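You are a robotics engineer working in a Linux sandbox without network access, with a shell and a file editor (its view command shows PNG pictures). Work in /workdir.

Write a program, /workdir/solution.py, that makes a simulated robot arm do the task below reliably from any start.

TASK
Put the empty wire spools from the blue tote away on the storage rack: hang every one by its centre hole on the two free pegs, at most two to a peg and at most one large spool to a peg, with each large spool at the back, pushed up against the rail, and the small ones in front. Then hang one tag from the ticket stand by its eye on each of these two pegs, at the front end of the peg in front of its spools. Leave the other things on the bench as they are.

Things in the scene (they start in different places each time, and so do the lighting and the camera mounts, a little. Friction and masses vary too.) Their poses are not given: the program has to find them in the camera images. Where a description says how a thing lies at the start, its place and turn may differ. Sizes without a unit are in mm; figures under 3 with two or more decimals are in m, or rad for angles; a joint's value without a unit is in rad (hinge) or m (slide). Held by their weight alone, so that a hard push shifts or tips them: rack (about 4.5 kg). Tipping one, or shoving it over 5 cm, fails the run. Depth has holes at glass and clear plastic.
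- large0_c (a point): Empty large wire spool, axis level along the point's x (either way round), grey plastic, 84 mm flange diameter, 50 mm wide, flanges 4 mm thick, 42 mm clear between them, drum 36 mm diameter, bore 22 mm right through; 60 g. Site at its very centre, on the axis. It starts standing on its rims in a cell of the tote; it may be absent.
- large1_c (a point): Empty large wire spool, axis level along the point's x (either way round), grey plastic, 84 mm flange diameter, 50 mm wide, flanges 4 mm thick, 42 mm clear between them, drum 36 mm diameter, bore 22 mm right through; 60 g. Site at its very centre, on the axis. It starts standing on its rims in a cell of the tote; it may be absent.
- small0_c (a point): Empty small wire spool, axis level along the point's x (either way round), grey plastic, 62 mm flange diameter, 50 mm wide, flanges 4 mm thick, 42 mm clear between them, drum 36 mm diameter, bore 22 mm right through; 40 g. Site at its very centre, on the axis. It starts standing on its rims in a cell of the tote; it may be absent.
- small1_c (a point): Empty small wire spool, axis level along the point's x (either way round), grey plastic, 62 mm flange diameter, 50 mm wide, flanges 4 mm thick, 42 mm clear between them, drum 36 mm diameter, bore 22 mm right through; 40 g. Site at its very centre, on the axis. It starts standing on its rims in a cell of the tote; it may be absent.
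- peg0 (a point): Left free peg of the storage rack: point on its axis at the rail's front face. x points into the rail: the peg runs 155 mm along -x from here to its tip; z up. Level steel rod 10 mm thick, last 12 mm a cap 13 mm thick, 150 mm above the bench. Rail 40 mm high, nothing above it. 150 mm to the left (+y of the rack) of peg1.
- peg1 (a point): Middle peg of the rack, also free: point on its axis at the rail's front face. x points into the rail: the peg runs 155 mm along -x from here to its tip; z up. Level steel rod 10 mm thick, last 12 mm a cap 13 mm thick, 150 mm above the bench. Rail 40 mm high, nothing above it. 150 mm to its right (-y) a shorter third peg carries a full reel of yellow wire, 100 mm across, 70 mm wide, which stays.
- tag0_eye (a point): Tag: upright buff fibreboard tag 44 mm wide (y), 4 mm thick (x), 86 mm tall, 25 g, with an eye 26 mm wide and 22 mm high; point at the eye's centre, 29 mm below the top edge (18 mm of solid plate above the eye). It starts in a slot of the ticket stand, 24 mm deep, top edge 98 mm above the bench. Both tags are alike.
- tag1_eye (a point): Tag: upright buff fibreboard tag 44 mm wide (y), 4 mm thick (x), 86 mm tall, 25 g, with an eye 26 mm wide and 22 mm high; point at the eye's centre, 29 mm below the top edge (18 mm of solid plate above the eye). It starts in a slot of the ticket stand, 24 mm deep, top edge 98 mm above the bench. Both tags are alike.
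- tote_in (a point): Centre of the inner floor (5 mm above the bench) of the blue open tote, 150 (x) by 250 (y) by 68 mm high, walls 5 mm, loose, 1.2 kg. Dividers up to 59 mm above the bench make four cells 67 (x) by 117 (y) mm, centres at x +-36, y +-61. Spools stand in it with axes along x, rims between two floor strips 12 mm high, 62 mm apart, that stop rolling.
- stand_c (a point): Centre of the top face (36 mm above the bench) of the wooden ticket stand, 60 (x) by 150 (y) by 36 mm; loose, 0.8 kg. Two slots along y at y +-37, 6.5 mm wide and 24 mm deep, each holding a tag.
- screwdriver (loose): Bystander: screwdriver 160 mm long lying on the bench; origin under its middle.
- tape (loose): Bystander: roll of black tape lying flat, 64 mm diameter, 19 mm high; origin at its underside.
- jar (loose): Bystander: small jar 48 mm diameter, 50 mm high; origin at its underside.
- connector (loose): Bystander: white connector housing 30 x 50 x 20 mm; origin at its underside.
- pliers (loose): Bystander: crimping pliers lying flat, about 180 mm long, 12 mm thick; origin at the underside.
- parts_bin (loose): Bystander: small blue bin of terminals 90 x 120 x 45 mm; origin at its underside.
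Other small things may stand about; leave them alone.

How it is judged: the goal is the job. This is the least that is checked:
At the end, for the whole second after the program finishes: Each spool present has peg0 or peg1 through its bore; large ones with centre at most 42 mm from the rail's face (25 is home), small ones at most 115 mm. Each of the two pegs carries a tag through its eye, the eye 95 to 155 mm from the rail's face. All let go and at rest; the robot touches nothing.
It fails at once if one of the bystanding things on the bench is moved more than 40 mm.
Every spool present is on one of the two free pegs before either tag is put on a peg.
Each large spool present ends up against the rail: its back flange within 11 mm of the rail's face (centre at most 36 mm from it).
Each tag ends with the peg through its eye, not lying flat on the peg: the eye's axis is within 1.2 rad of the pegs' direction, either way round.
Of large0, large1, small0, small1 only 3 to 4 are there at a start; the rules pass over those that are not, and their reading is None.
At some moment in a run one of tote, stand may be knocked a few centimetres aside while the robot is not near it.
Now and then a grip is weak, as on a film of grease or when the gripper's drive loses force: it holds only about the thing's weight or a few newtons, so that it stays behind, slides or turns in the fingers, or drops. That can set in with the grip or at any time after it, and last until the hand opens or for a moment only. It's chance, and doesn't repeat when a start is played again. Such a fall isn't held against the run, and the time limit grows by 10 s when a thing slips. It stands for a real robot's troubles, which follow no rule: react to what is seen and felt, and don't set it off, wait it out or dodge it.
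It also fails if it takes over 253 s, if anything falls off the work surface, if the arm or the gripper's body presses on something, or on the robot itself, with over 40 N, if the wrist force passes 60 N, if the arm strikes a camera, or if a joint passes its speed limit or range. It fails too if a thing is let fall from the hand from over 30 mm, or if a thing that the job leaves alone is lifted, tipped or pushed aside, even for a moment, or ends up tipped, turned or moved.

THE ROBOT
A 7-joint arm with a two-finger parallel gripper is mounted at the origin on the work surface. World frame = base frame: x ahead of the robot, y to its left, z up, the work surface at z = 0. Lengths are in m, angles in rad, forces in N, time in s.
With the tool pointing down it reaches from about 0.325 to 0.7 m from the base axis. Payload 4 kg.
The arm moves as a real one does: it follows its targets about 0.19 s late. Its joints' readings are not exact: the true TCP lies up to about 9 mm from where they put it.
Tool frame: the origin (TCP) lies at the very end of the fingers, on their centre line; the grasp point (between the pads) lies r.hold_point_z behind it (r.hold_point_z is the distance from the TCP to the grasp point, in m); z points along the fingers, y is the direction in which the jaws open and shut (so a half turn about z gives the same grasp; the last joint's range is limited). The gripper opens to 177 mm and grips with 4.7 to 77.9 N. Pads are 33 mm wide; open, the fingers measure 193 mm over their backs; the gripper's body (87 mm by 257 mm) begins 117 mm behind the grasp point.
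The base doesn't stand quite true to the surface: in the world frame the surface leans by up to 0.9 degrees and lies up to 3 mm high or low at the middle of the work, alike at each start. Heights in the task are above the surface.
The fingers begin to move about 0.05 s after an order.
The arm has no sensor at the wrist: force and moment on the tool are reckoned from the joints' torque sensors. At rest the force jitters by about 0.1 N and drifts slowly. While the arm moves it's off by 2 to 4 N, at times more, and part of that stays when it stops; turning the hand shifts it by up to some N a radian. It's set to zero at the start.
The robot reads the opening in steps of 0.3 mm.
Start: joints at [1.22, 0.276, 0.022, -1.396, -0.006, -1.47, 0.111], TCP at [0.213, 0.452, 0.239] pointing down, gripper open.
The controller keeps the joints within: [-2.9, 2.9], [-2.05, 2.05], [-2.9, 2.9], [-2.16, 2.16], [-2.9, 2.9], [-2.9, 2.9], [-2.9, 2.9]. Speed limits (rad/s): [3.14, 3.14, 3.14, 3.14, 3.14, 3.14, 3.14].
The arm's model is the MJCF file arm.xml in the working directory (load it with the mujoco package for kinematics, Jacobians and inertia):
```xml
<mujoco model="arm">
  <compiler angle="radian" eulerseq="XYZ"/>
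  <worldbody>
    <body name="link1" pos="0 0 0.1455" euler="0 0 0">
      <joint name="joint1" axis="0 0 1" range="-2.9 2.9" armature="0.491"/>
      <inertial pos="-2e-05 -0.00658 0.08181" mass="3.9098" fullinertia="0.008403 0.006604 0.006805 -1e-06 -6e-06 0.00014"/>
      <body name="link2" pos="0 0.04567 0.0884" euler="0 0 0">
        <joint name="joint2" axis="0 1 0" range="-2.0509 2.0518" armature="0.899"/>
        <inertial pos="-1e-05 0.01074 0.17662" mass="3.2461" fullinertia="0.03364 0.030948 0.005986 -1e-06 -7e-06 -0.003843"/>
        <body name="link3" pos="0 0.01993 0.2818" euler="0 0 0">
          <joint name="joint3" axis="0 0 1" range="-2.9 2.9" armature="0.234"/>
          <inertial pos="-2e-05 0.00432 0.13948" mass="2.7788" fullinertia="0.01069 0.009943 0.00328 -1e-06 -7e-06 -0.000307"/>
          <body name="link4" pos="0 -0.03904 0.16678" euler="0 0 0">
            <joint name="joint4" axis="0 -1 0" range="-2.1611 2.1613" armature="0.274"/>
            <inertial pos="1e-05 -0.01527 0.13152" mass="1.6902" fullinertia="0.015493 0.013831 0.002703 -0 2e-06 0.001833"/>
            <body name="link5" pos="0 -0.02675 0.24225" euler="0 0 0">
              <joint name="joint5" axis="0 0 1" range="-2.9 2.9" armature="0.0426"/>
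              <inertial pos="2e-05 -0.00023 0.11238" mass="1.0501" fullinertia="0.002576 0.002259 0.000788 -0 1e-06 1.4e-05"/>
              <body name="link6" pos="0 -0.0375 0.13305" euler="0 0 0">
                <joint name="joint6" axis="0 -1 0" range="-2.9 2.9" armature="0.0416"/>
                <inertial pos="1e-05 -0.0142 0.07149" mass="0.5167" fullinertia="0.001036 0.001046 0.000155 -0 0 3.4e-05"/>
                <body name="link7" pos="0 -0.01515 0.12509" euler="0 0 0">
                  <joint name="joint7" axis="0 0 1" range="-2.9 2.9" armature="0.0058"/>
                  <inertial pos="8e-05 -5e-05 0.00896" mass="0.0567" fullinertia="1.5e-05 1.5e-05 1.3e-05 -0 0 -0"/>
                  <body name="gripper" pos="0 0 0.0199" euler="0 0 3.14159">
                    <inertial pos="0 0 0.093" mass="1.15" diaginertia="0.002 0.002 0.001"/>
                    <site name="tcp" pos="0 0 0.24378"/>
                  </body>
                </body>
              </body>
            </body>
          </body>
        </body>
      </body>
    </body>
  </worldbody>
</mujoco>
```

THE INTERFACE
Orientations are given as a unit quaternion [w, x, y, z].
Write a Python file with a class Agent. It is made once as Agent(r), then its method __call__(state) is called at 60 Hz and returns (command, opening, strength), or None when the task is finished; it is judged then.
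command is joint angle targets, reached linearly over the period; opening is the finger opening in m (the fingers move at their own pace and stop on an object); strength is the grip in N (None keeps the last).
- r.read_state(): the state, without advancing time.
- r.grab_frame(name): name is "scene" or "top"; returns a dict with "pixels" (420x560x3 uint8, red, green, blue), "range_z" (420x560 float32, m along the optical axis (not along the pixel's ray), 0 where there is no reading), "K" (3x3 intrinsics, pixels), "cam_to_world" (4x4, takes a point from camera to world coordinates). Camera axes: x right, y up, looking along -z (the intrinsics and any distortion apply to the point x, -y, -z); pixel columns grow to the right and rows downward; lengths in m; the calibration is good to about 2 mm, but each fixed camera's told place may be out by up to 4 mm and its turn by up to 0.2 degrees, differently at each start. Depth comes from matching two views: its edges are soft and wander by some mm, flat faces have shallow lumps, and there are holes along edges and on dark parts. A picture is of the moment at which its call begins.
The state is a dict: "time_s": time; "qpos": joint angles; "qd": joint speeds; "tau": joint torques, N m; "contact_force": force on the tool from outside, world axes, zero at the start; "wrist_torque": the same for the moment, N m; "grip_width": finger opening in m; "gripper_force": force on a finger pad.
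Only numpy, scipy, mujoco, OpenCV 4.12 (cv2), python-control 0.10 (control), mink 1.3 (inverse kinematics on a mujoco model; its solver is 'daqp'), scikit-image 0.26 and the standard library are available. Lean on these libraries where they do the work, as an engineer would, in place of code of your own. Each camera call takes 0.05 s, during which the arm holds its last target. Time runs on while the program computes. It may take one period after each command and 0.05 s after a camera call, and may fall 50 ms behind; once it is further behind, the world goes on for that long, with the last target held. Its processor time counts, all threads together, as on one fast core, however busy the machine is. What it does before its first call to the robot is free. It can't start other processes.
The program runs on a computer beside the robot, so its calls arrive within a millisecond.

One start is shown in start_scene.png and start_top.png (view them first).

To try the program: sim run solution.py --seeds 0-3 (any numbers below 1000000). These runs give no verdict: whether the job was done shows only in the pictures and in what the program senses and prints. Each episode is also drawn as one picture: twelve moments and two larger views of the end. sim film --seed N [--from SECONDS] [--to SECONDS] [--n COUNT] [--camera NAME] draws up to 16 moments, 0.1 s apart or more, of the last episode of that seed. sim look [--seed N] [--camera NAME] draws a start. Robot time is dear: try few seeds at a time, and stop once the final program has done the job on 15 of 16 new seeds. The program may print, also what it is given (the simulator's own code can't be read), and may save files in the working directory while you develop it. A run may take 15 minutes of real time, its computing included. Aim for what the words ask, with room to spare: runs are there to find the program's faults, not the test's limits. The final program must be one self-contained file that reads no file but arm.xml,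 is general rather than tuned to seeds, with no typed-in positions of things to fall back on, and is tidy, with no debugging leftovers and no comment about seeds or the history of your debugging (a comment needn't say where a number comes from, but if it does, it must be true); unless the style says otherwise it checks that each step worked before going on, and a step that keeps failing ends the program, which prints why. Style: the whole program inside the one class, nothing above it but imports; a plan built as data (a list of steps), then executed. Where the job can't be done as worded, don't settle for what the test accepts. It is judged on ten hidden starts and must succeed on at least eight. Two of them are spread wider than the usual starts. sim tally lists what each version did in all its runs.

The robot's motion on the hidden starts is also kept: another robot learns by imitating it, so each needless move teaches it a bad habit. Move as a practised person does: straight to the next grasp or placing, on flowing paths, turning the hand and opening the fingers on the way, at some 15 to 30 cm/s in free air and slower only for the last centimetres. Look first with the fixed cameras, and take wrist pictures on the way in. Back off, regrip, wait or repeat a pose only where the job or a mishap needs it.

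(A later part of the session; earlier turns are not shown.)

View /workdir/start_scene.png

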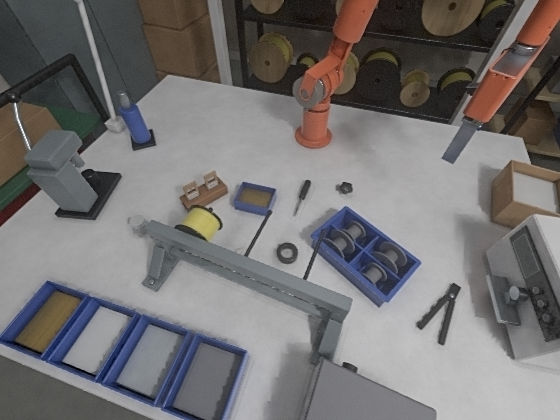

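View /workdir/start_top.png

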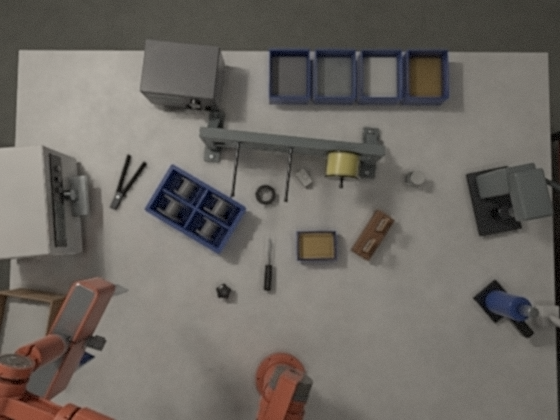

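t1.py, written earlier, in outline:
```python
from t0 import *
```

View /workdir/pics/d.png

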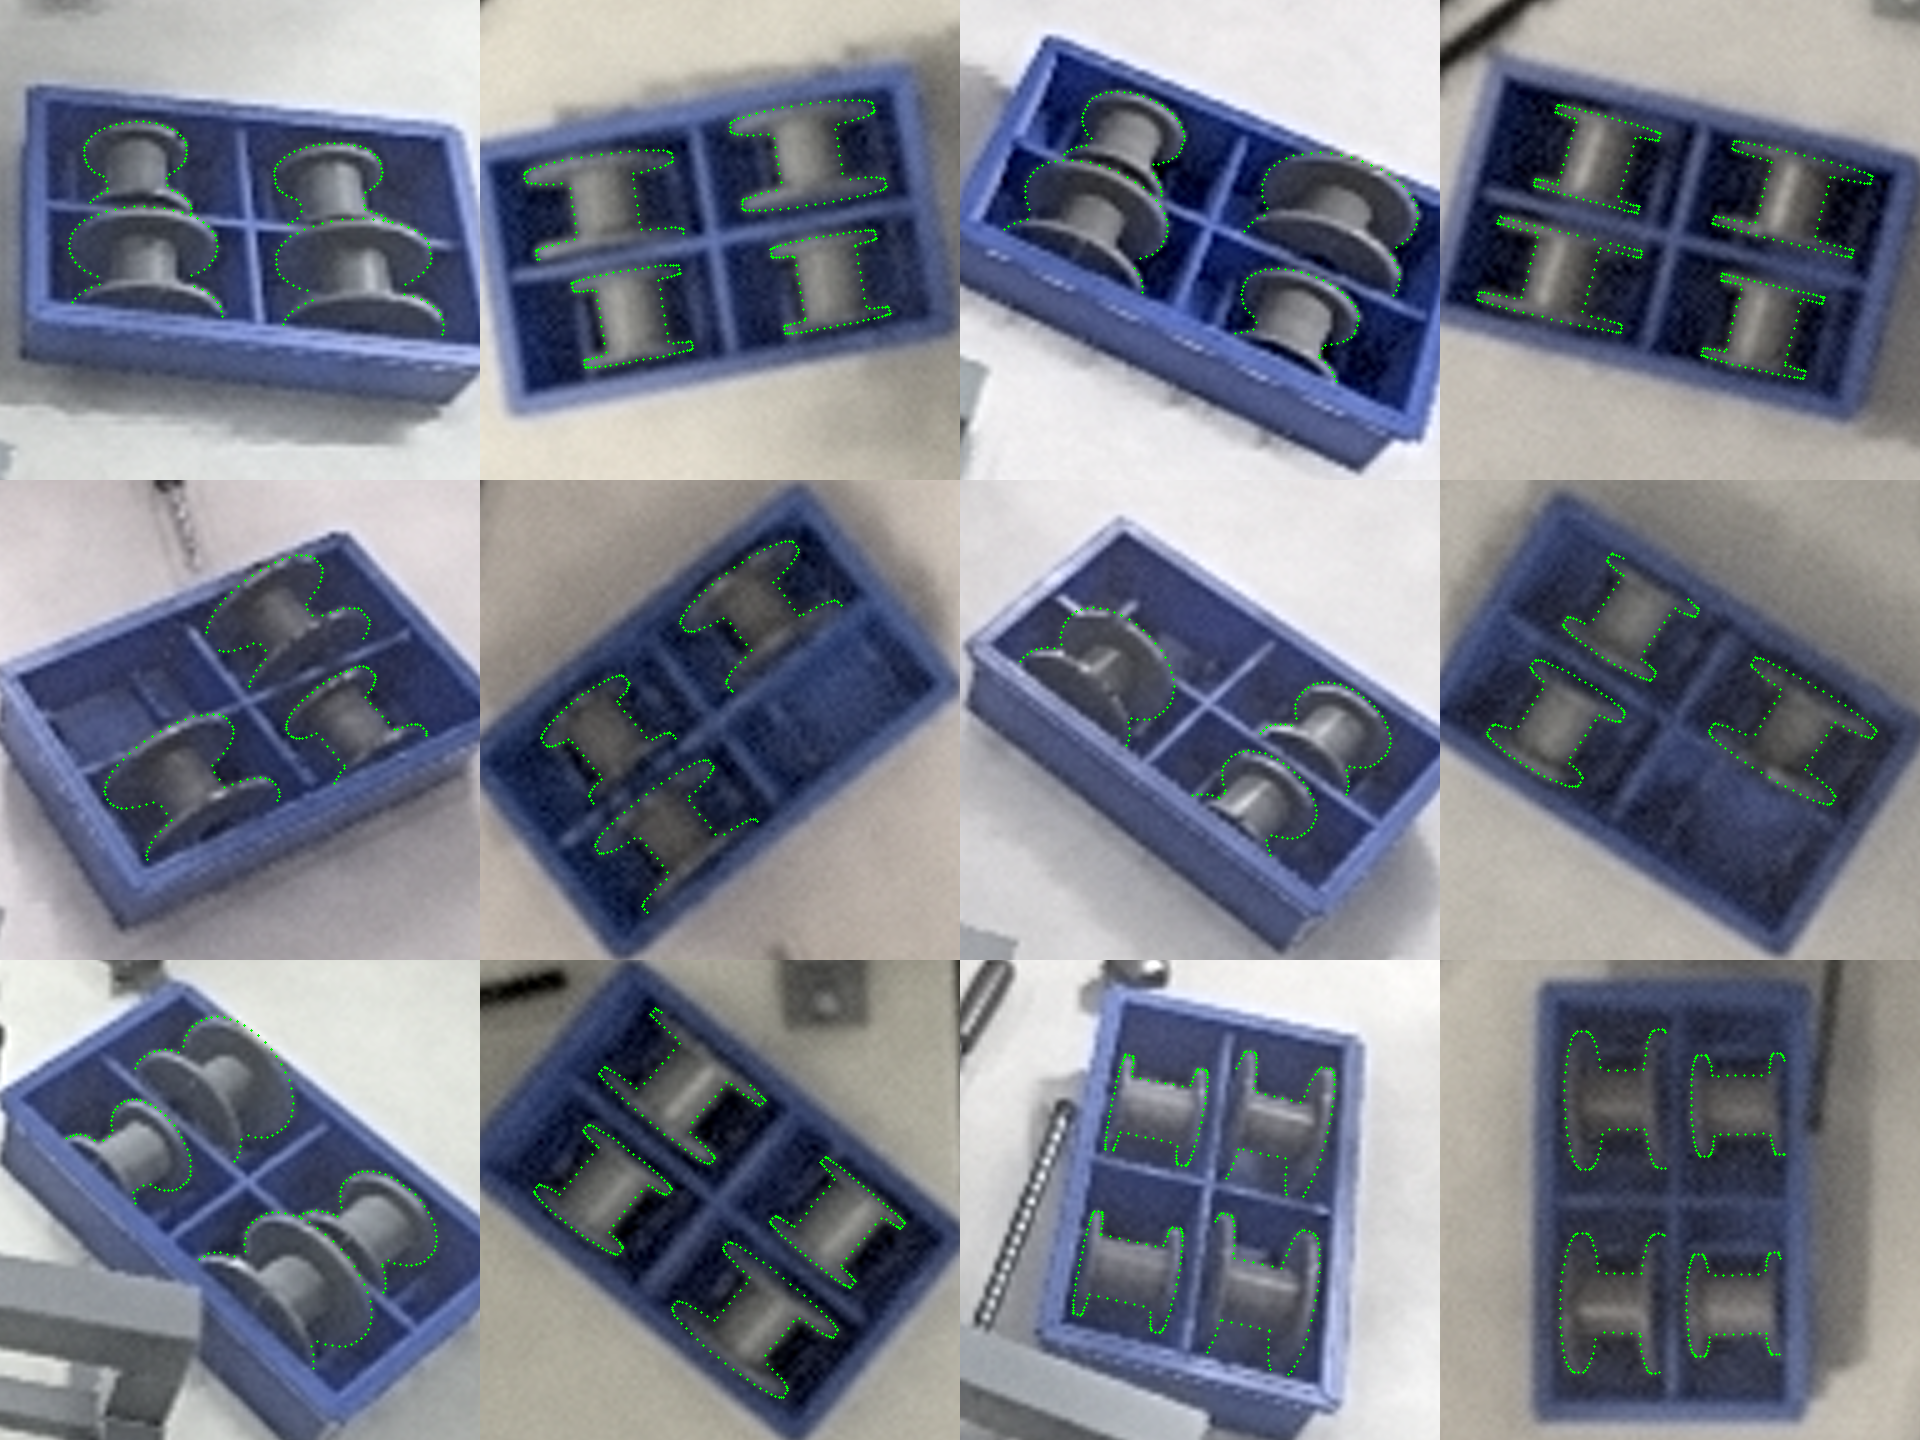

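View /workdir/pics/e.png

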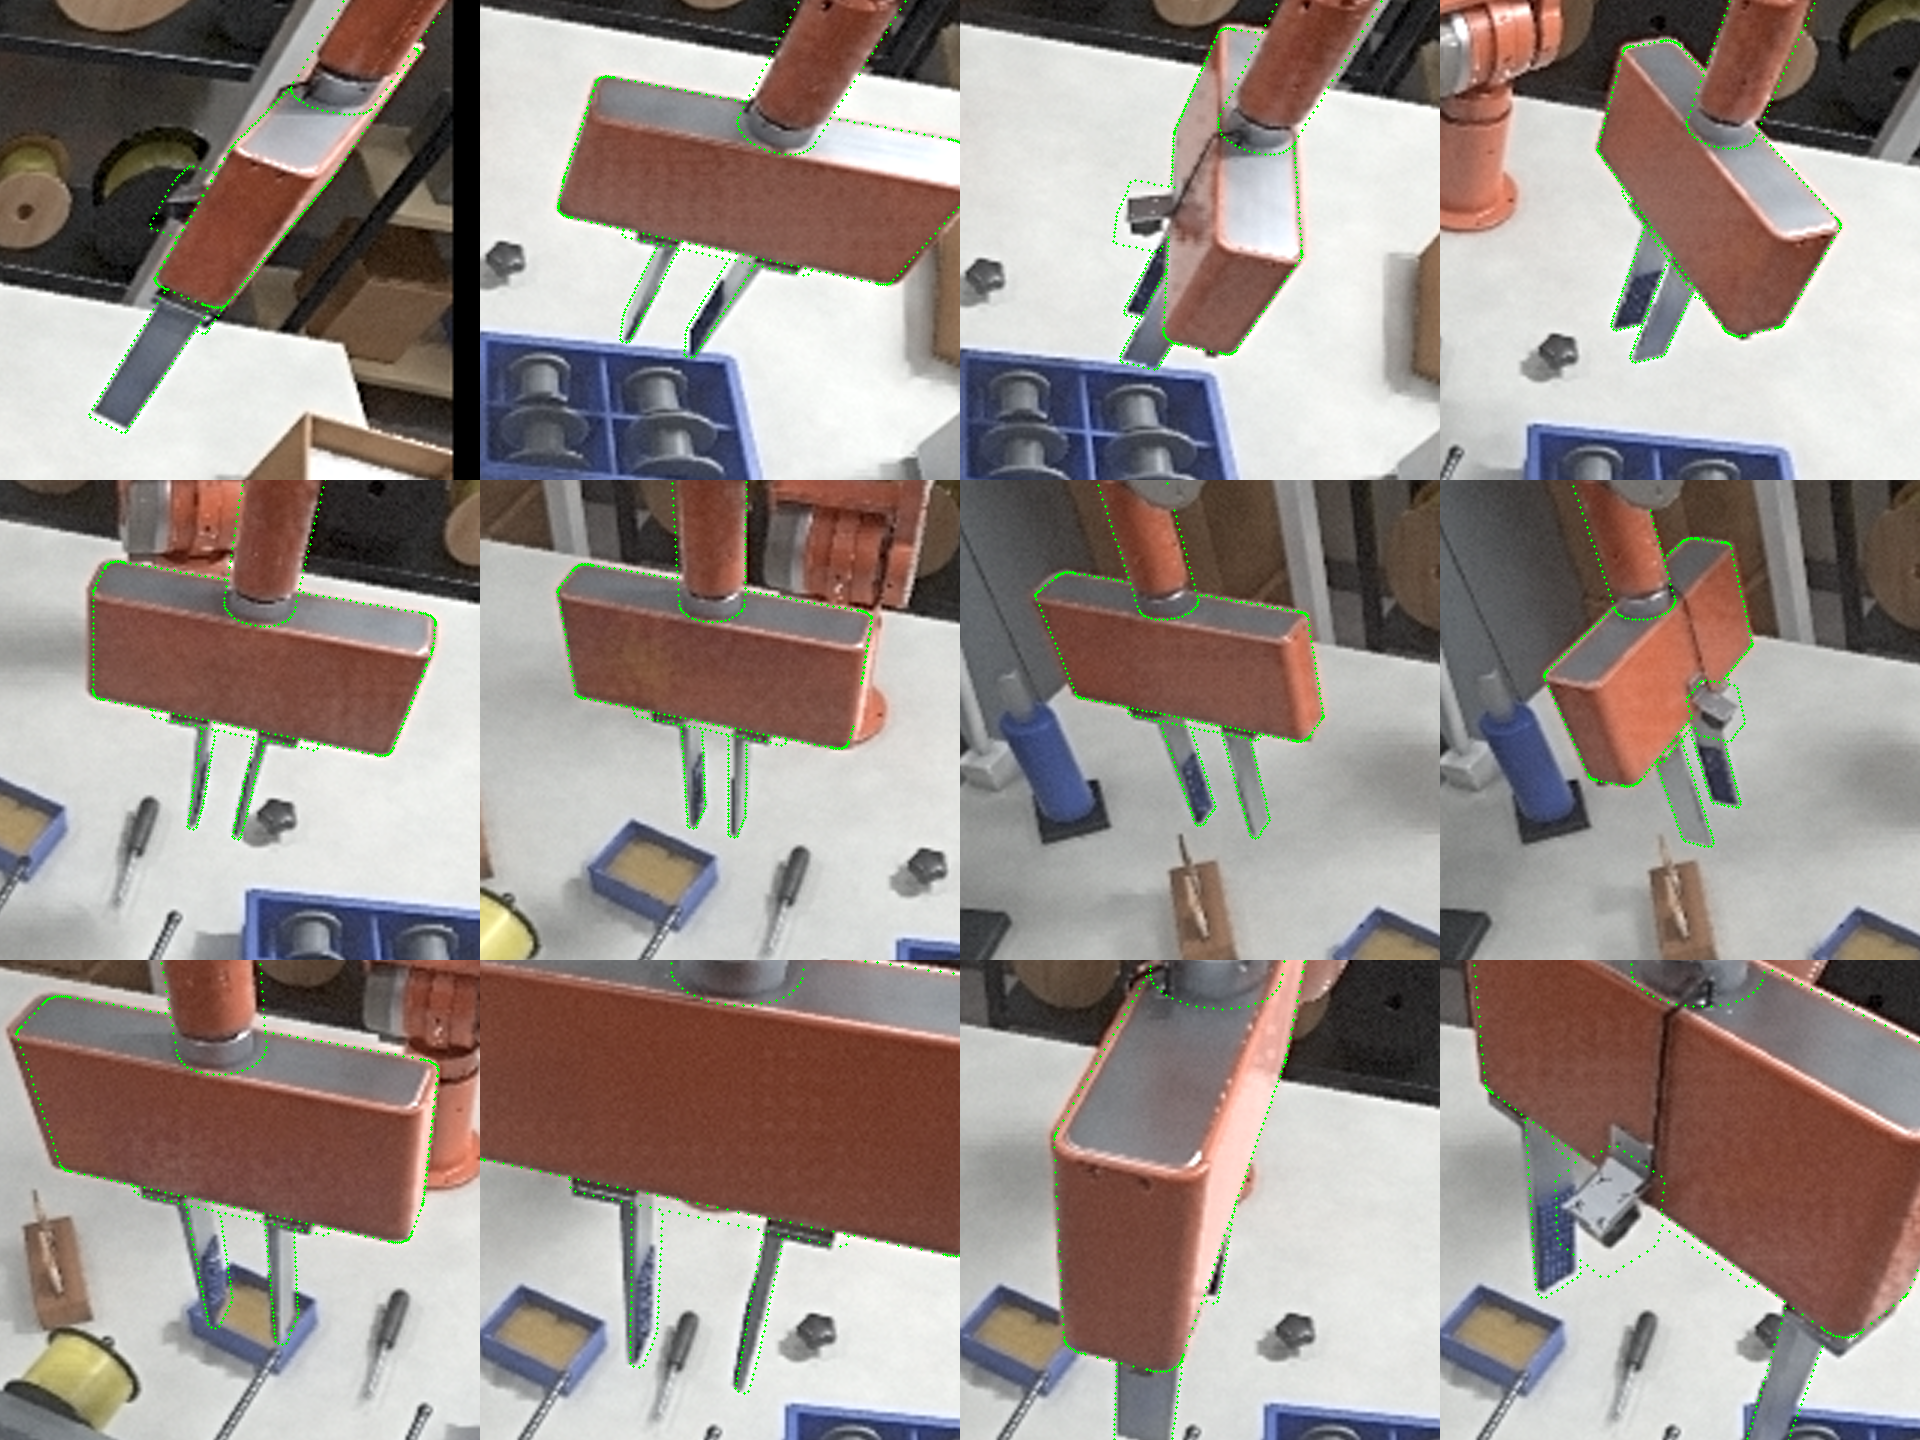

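```bash
cd /workdir; cat > t3.py <<'E'
from t1 import *
from scipy.optimize import least_squares
def tw(x):return Agent.shifted(np.eye(4),x[:3],x[3:])
for s in range(3):
    log,fr=loadc(s);r=R(fr[0]);a=Agent(r);V=survey(a);B=a.camera_fix['scene'];O=[];T0={v.camera:v.T for v in V};K={v.camera:v.K for v in V};fix={n:a.at[n] for n in('rack','tote','stand')}
    def add(key,n,v):
        Ti=np.linalg.inv(a.at[n]);p,d,o,sp=a.edge_terms(n,v,2);m=abs(o)<.01;px,z=a.project(v,p);out=(d@v.T[:3,:3])[:,:2]
        O.append((key,v.camera,'e',a.apply(Ti,p)[m],out[m],(px+out*(o/z*v.K[0,0])[:,None])[m],sp[m]))
        p,d,o,sp=a.depth_terms(n,v);m=abs(o)<.006;m[1::2]=0;px=a.project(v,p)[0].round().astype(int)
        if n!='tote':O.append((key,v.camera,'d',a.apply(Ti,p)[m],(d@Ti[:3,:3].T)[m],np.c_[px,v.depth[px[:,1],px[:,0]]][m],sp[m]))
    for v in V:
        for n in fix:add(n,n,v)
        P=v.points[::41];P=P[(abs(P[:,2])<.006)&(P[:,0]>0)&(P[:,0]<.85)&(abs(P[:,1])<.7)];px,z=a.project(v,P);O.append(('bench',v.camera,'d',P*[1,1,0],P*0+[0,0,1],np.c_[px,z],z*0+.003))
    for i,F in enumerate(fr):
        r.d=F;V=[a.picture(n) for n in('scene','top')];p,Rm=fk(F['st']['qpos']);T=np.eye(4);T[:3,:3]=Rm;T[:3,3]=p;T=B@T;w=F['st']['grip_width']
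        a.put_hand(T,w)
        for v in V:
            a.fit('hand',[v],np.array([.01]*3+[.002]*3),(5,4));a.put_hand(a.at['hand'],w);a.fit('hand',[v],np.array([.01]*3+[.03]*3),(2,1.5));add(i,'hand',v)
    def res(x,show=0):
        x=x/1000;cam={'scene':x[:11],'top':x[11:22]};P={'bench':np.eye(4)}
        for j,n in enumerate(fix):P[n]=fix[n]@a.pose((*x[22+3*j:24+3*j],0),x[24+3*j])
        for i,F in enumerate(fr):
            p,Rm=fk(F['st']['qpos']+x[37:44]);T=np.eye(4);T[:3,:3]=Rm;T[:3,3]=p;P[i]=tw(x[31:37])@T
        out=[];dm=x[44:]
        for key,c,k,p,d,ob,sp in O:
            C=cam[c];T=a.shifted(T0[c],C[:3],C[3:6]);f=K[c][0,0]*(1+C[6]);u=(ob[:,:2]-K[c][:2,2])/f-C[9:11];u=u*(1+C[7]*(u**2).sum(1))[:,None]
            if isinstance(key,int):
                p=p+np.c_[p[:,0]/.0255*dm[0],p[:,1]/.125*dm[1],(p[:,2]+.2438)/.0966*dm[2]]
            W=a.apply(P[key],p)
            if k=='e':
                L=(W-T[:3,3])@T[:3,:3];e=((u-L[:,:2]/L[:,2:])*d).sum(1)*L[:,2]-(dm[3+(c=='top')] if isinstance(key,int) else 0)
            else:e=((a.apply(T,np.c_[u,np.ones(len(u))]*ob[:,2:]*(1+C[8]))-W)*(d@P[key][:3,:3].T)).sum(1)
            if show and len(e):print(f'{key}{c[0]}{k} {np.median(e)*1e3:.1f}/{np.median(abs(e))*1e3:.1f}',end='  ')
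            out.append(e/sp)
        pr=np.r_[[.02]*11,[.02]*11,[.02]*9,1e-5,1e-5,.02,.02,.02,1e-5,[.005]*7,[.01]*5];pr[[7,18]]=.1
        return np.concatenate(out+[x/pr])
    x=least_squares(res,np.zeros(49),loss='soft_l1',diff_step=1e-3,max_nfev=15).x
    print('scene',x[:11].round(1),'\ntop',x[11:22].round(1),'\nbase',x[31:37].round(1),'joints',x[37:44].round(1),'dims',x[44:].round(2));res(x,1);print()
E
python t3.py
```

```text
reg [0.5 0.5 0.9 1.  1.4 1.3] [0.73 0.51 0.99 0.84 0.92 0.95] [656. -66.  -8.] [468. 305.  11.] [ 369. -383.  -55.]
scene [ 0.4  1.5  0.1 -0.1 -1.2  1.4 -0.1  0.  -0.2  0.4  0.3] 
top [ 0.5  2.7  2.1 -0.7 -0.4  1.  -2.   0.4  1.5 -1.1  0.1] 
base [-0.  -0.   2.4  8.3  0.1  0.1] joints [-6.5 -2.5 -1.5  0.4 -1.3 -2.5 -1.4] dims [ 0.65  2.06 -0.26  0.18 -0.19]
rackse -0.4/0.7  racksd 0.2/0.7  totese 0.4/0.6  standse -0.6/0.8  standsd 0.3/1.5  benchsd -0.2/1.1  rackte -1.0/1.0  racktd 0.2/1.8  totete 0.6/0.7  standte 0.2/0.7  standtd 0.7/2.0  benchtd 0.0/2.1  0se 0.6/0.7  0sd 0.0/1.3  0te -0.2/0.6  0td 0.3/1.0  1se -0.8/0.9  1sd 0.5/0.8  1te 0.1/0.7  1td 0.7/1.5  2se -0.1/0.5  2sd 0.6/0.8  2te -1.5/1.5  2td 0.2/1.2  3se 0.2/1.0  3sd 0.4/0.9  3te -1.4/1.9  3td -0.2/1.2  4se -0.1/0.5  4sd -0.1/0.8  4te 0.5/0.8  4td 0.4/1.2  5se -0.1/0.9  5sd -0.2/0.9  5te 0.3/1.5  5td 0.1/1.2  6se 0.3/0.8  6sd -0.4/0.8  6te -0.4/1.1  6td 0.2/1.2  7se 0.4/0.7  7sd 0.5/1.0  7te 0.4/1.0  7td -0.1/1.2  8se -0.1/1.0  8sd -0.2/0.7  8te 0.3/1.9  8td -0.7/1.1  9se -0.1/0.6  9sd -0.2/0.5  9te 0.6/0.7  9td 0.0/1.3  10se -0.2/0.4  10sd 0.2/0.5  10te 0.4/0.5  10td -0.5/0.9  11se 0.0/0.7  11sd 0.2/0.5  11te 0.8/1.1  11td -0.2/0.9  
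reg [1.1 1.2 1.7 1.7 2.5 2.3] [0.68 0.56 0.98 0.92 0.97 1.  ] [663. -42.   7.] [449. 368.  15.] [ 398. -398.   71.]
scene [-1.6  0.9 -0.6 -0.  -1.5  0.5 -1.1  0.2 -1.   0.3  0.9] 
top [-0.4  1.5  2.3 -0.5 -0.6  2.  -1.9  0.1  1.3 -0.7 -0.7] 
base [ 0.1  0.   3.4  7.9  1.1 -0. ] joints [-5.2 -1.8 -1.3  1.6 -2.  -1.7 -0.8] dims [ 0.71  2.24 -0.21  0.31  0.13]
rackse -0.7/0.9  racksd 0.3/0.7  totese 0.2/0.4  standse -0.5/0.5  standsd -0.3/1.1  benchsd -0.1/1.1  rackte -1.0/1.1  racktd 0.5/1.5  totete 0.5/0.6  standte -0.1/0.5  standtd 0.4/1.9  benchtd 0.2/2.0  0se -0.1/1.0  0sd 0.9/1.0  0te -0.4/0.6  0td 0.6/1.0  1se -0.6/0.7  1sd 0.3/0.7  1te 0.1/1.2  1td -0.5/1.3  2se -0.2/0.7  2sd 0.4/0.6  2te -0.6/1.0  2td -0.3/1.3  3se 0.1/1.0  3sd 0.0/0.8  3te 0.1/1.3  3td -0.4/1.2  4se 0.1/0.5  4sd -0.1/0.7  4te -0.0/0.5  4td -1.4/1.8  5se 0.2/0.7  5sd -0.3/0.9  5te 0.7/1.4  5td -1.0/1.4  6se 0.1/0.6  6sd -0.2/1.0  6te -0.5/0.9  6td -1.1/1.7  7se 0.2/0.4  7sd 0.6/1.0  7te -0.4/0.8  7td -0.5/1.3  8se 0.3/0.6  8sd -0.2/0.6  8te -0.3/1.2  8td -0.6/1.2  9se 0.2/0.5  9sd -0.2/0.5  9te 0.8/1.0  9td 0.1/1.1  10se -0.1/0.5  10sd 0.1/0.4  10te -0.1/0.4  10td -0.7/0.9  11se -0.0/0.5  11sd 0.2/0.5  11te 0.6/1.0  11td -0.0/1.0  
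reg [0.4 0.6 1.7 1.6 1.6 1.2] [0.79 0.56 0.98 0.92 0.98 0.85] [637. -49.  -7.] [483. 328. -13.] [ 365. -329.   26.]
scene [-0.9  0.6 -1.1 -0.4 -1.3  2.  -0.6 -1.3 -1.3  0.9  1.1] 
top [ 0.1  1.7  2.  -0.8 -0.7  2.2 -1.6  0.2  1.3 -1.2 -0.3] 
base [-0.  -0.1  3.3  7.8  0.8 -0. ] joints [-4.8 -2.1 -0.4  0.7 -1.1 -1.6  0.7] dims [ 0.65  2.1  -0.47  0.42  0.03]
rackse -1.0/1.1  racksd 0.1/0.7  totese -0.1/0.4  standse -0.3/0.7  standsd -0.4/1.2  benchsd -0.2/1.1  rackte -0.9/1.0  racktd 0.0/2.2  totete 0.7/0.8  standte 0.5/1.0  standtd 1.3/2.4  benchtd 0.1/2.0  0se 0.1/0.4  0sd 1.4/1.4  0te -1.0/1.3  0td 0.8/1.3  1se -0.5/0.6  1sd 0.4/0.8  1te 0.6/1.2  1td -0.1/1.1  2se 0.1/0.5  2sd 0.5/0.8  2te -1.4/1.6  2td -0.1/1.1  3se 0.1/0.9  3sd 0.1/0.8  3te -0.6/1.0  3td 0.4/1.4  4se -0.1/0.4  4sd 0.2/0.8  4te 0.3/0.6  4td 0.4/1.2  5se -0.0/1.0  5sd -0.1/0.9  5te 0.3/0.5  5td -0.5/1.1  6se 0.1/0.7  6sd -0.7/1.1  6te 0.2/0.9  6td -0.6/1.2  7se 0.2/0.5  7sd 0.1/0.8  7te 0.4/0.8  7td 0.6/1.8  8se 0.2/0.6  8sd -0.2/0.6  8te 0.2/1.2  8td -0.6/1.2  9se -0.0/0.5  9sd -0.1/0.5  9te 0.1/0.4  9td 0.0/1.0  10se -0.0/0.3  10sd 0.1/0.5  10te 0.0/1.6  10td -0.8/1.0  11se 0.0/0.4  11sd 0.1/0.5  11te 0.3/0.8  11td -0.8/1.2
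```

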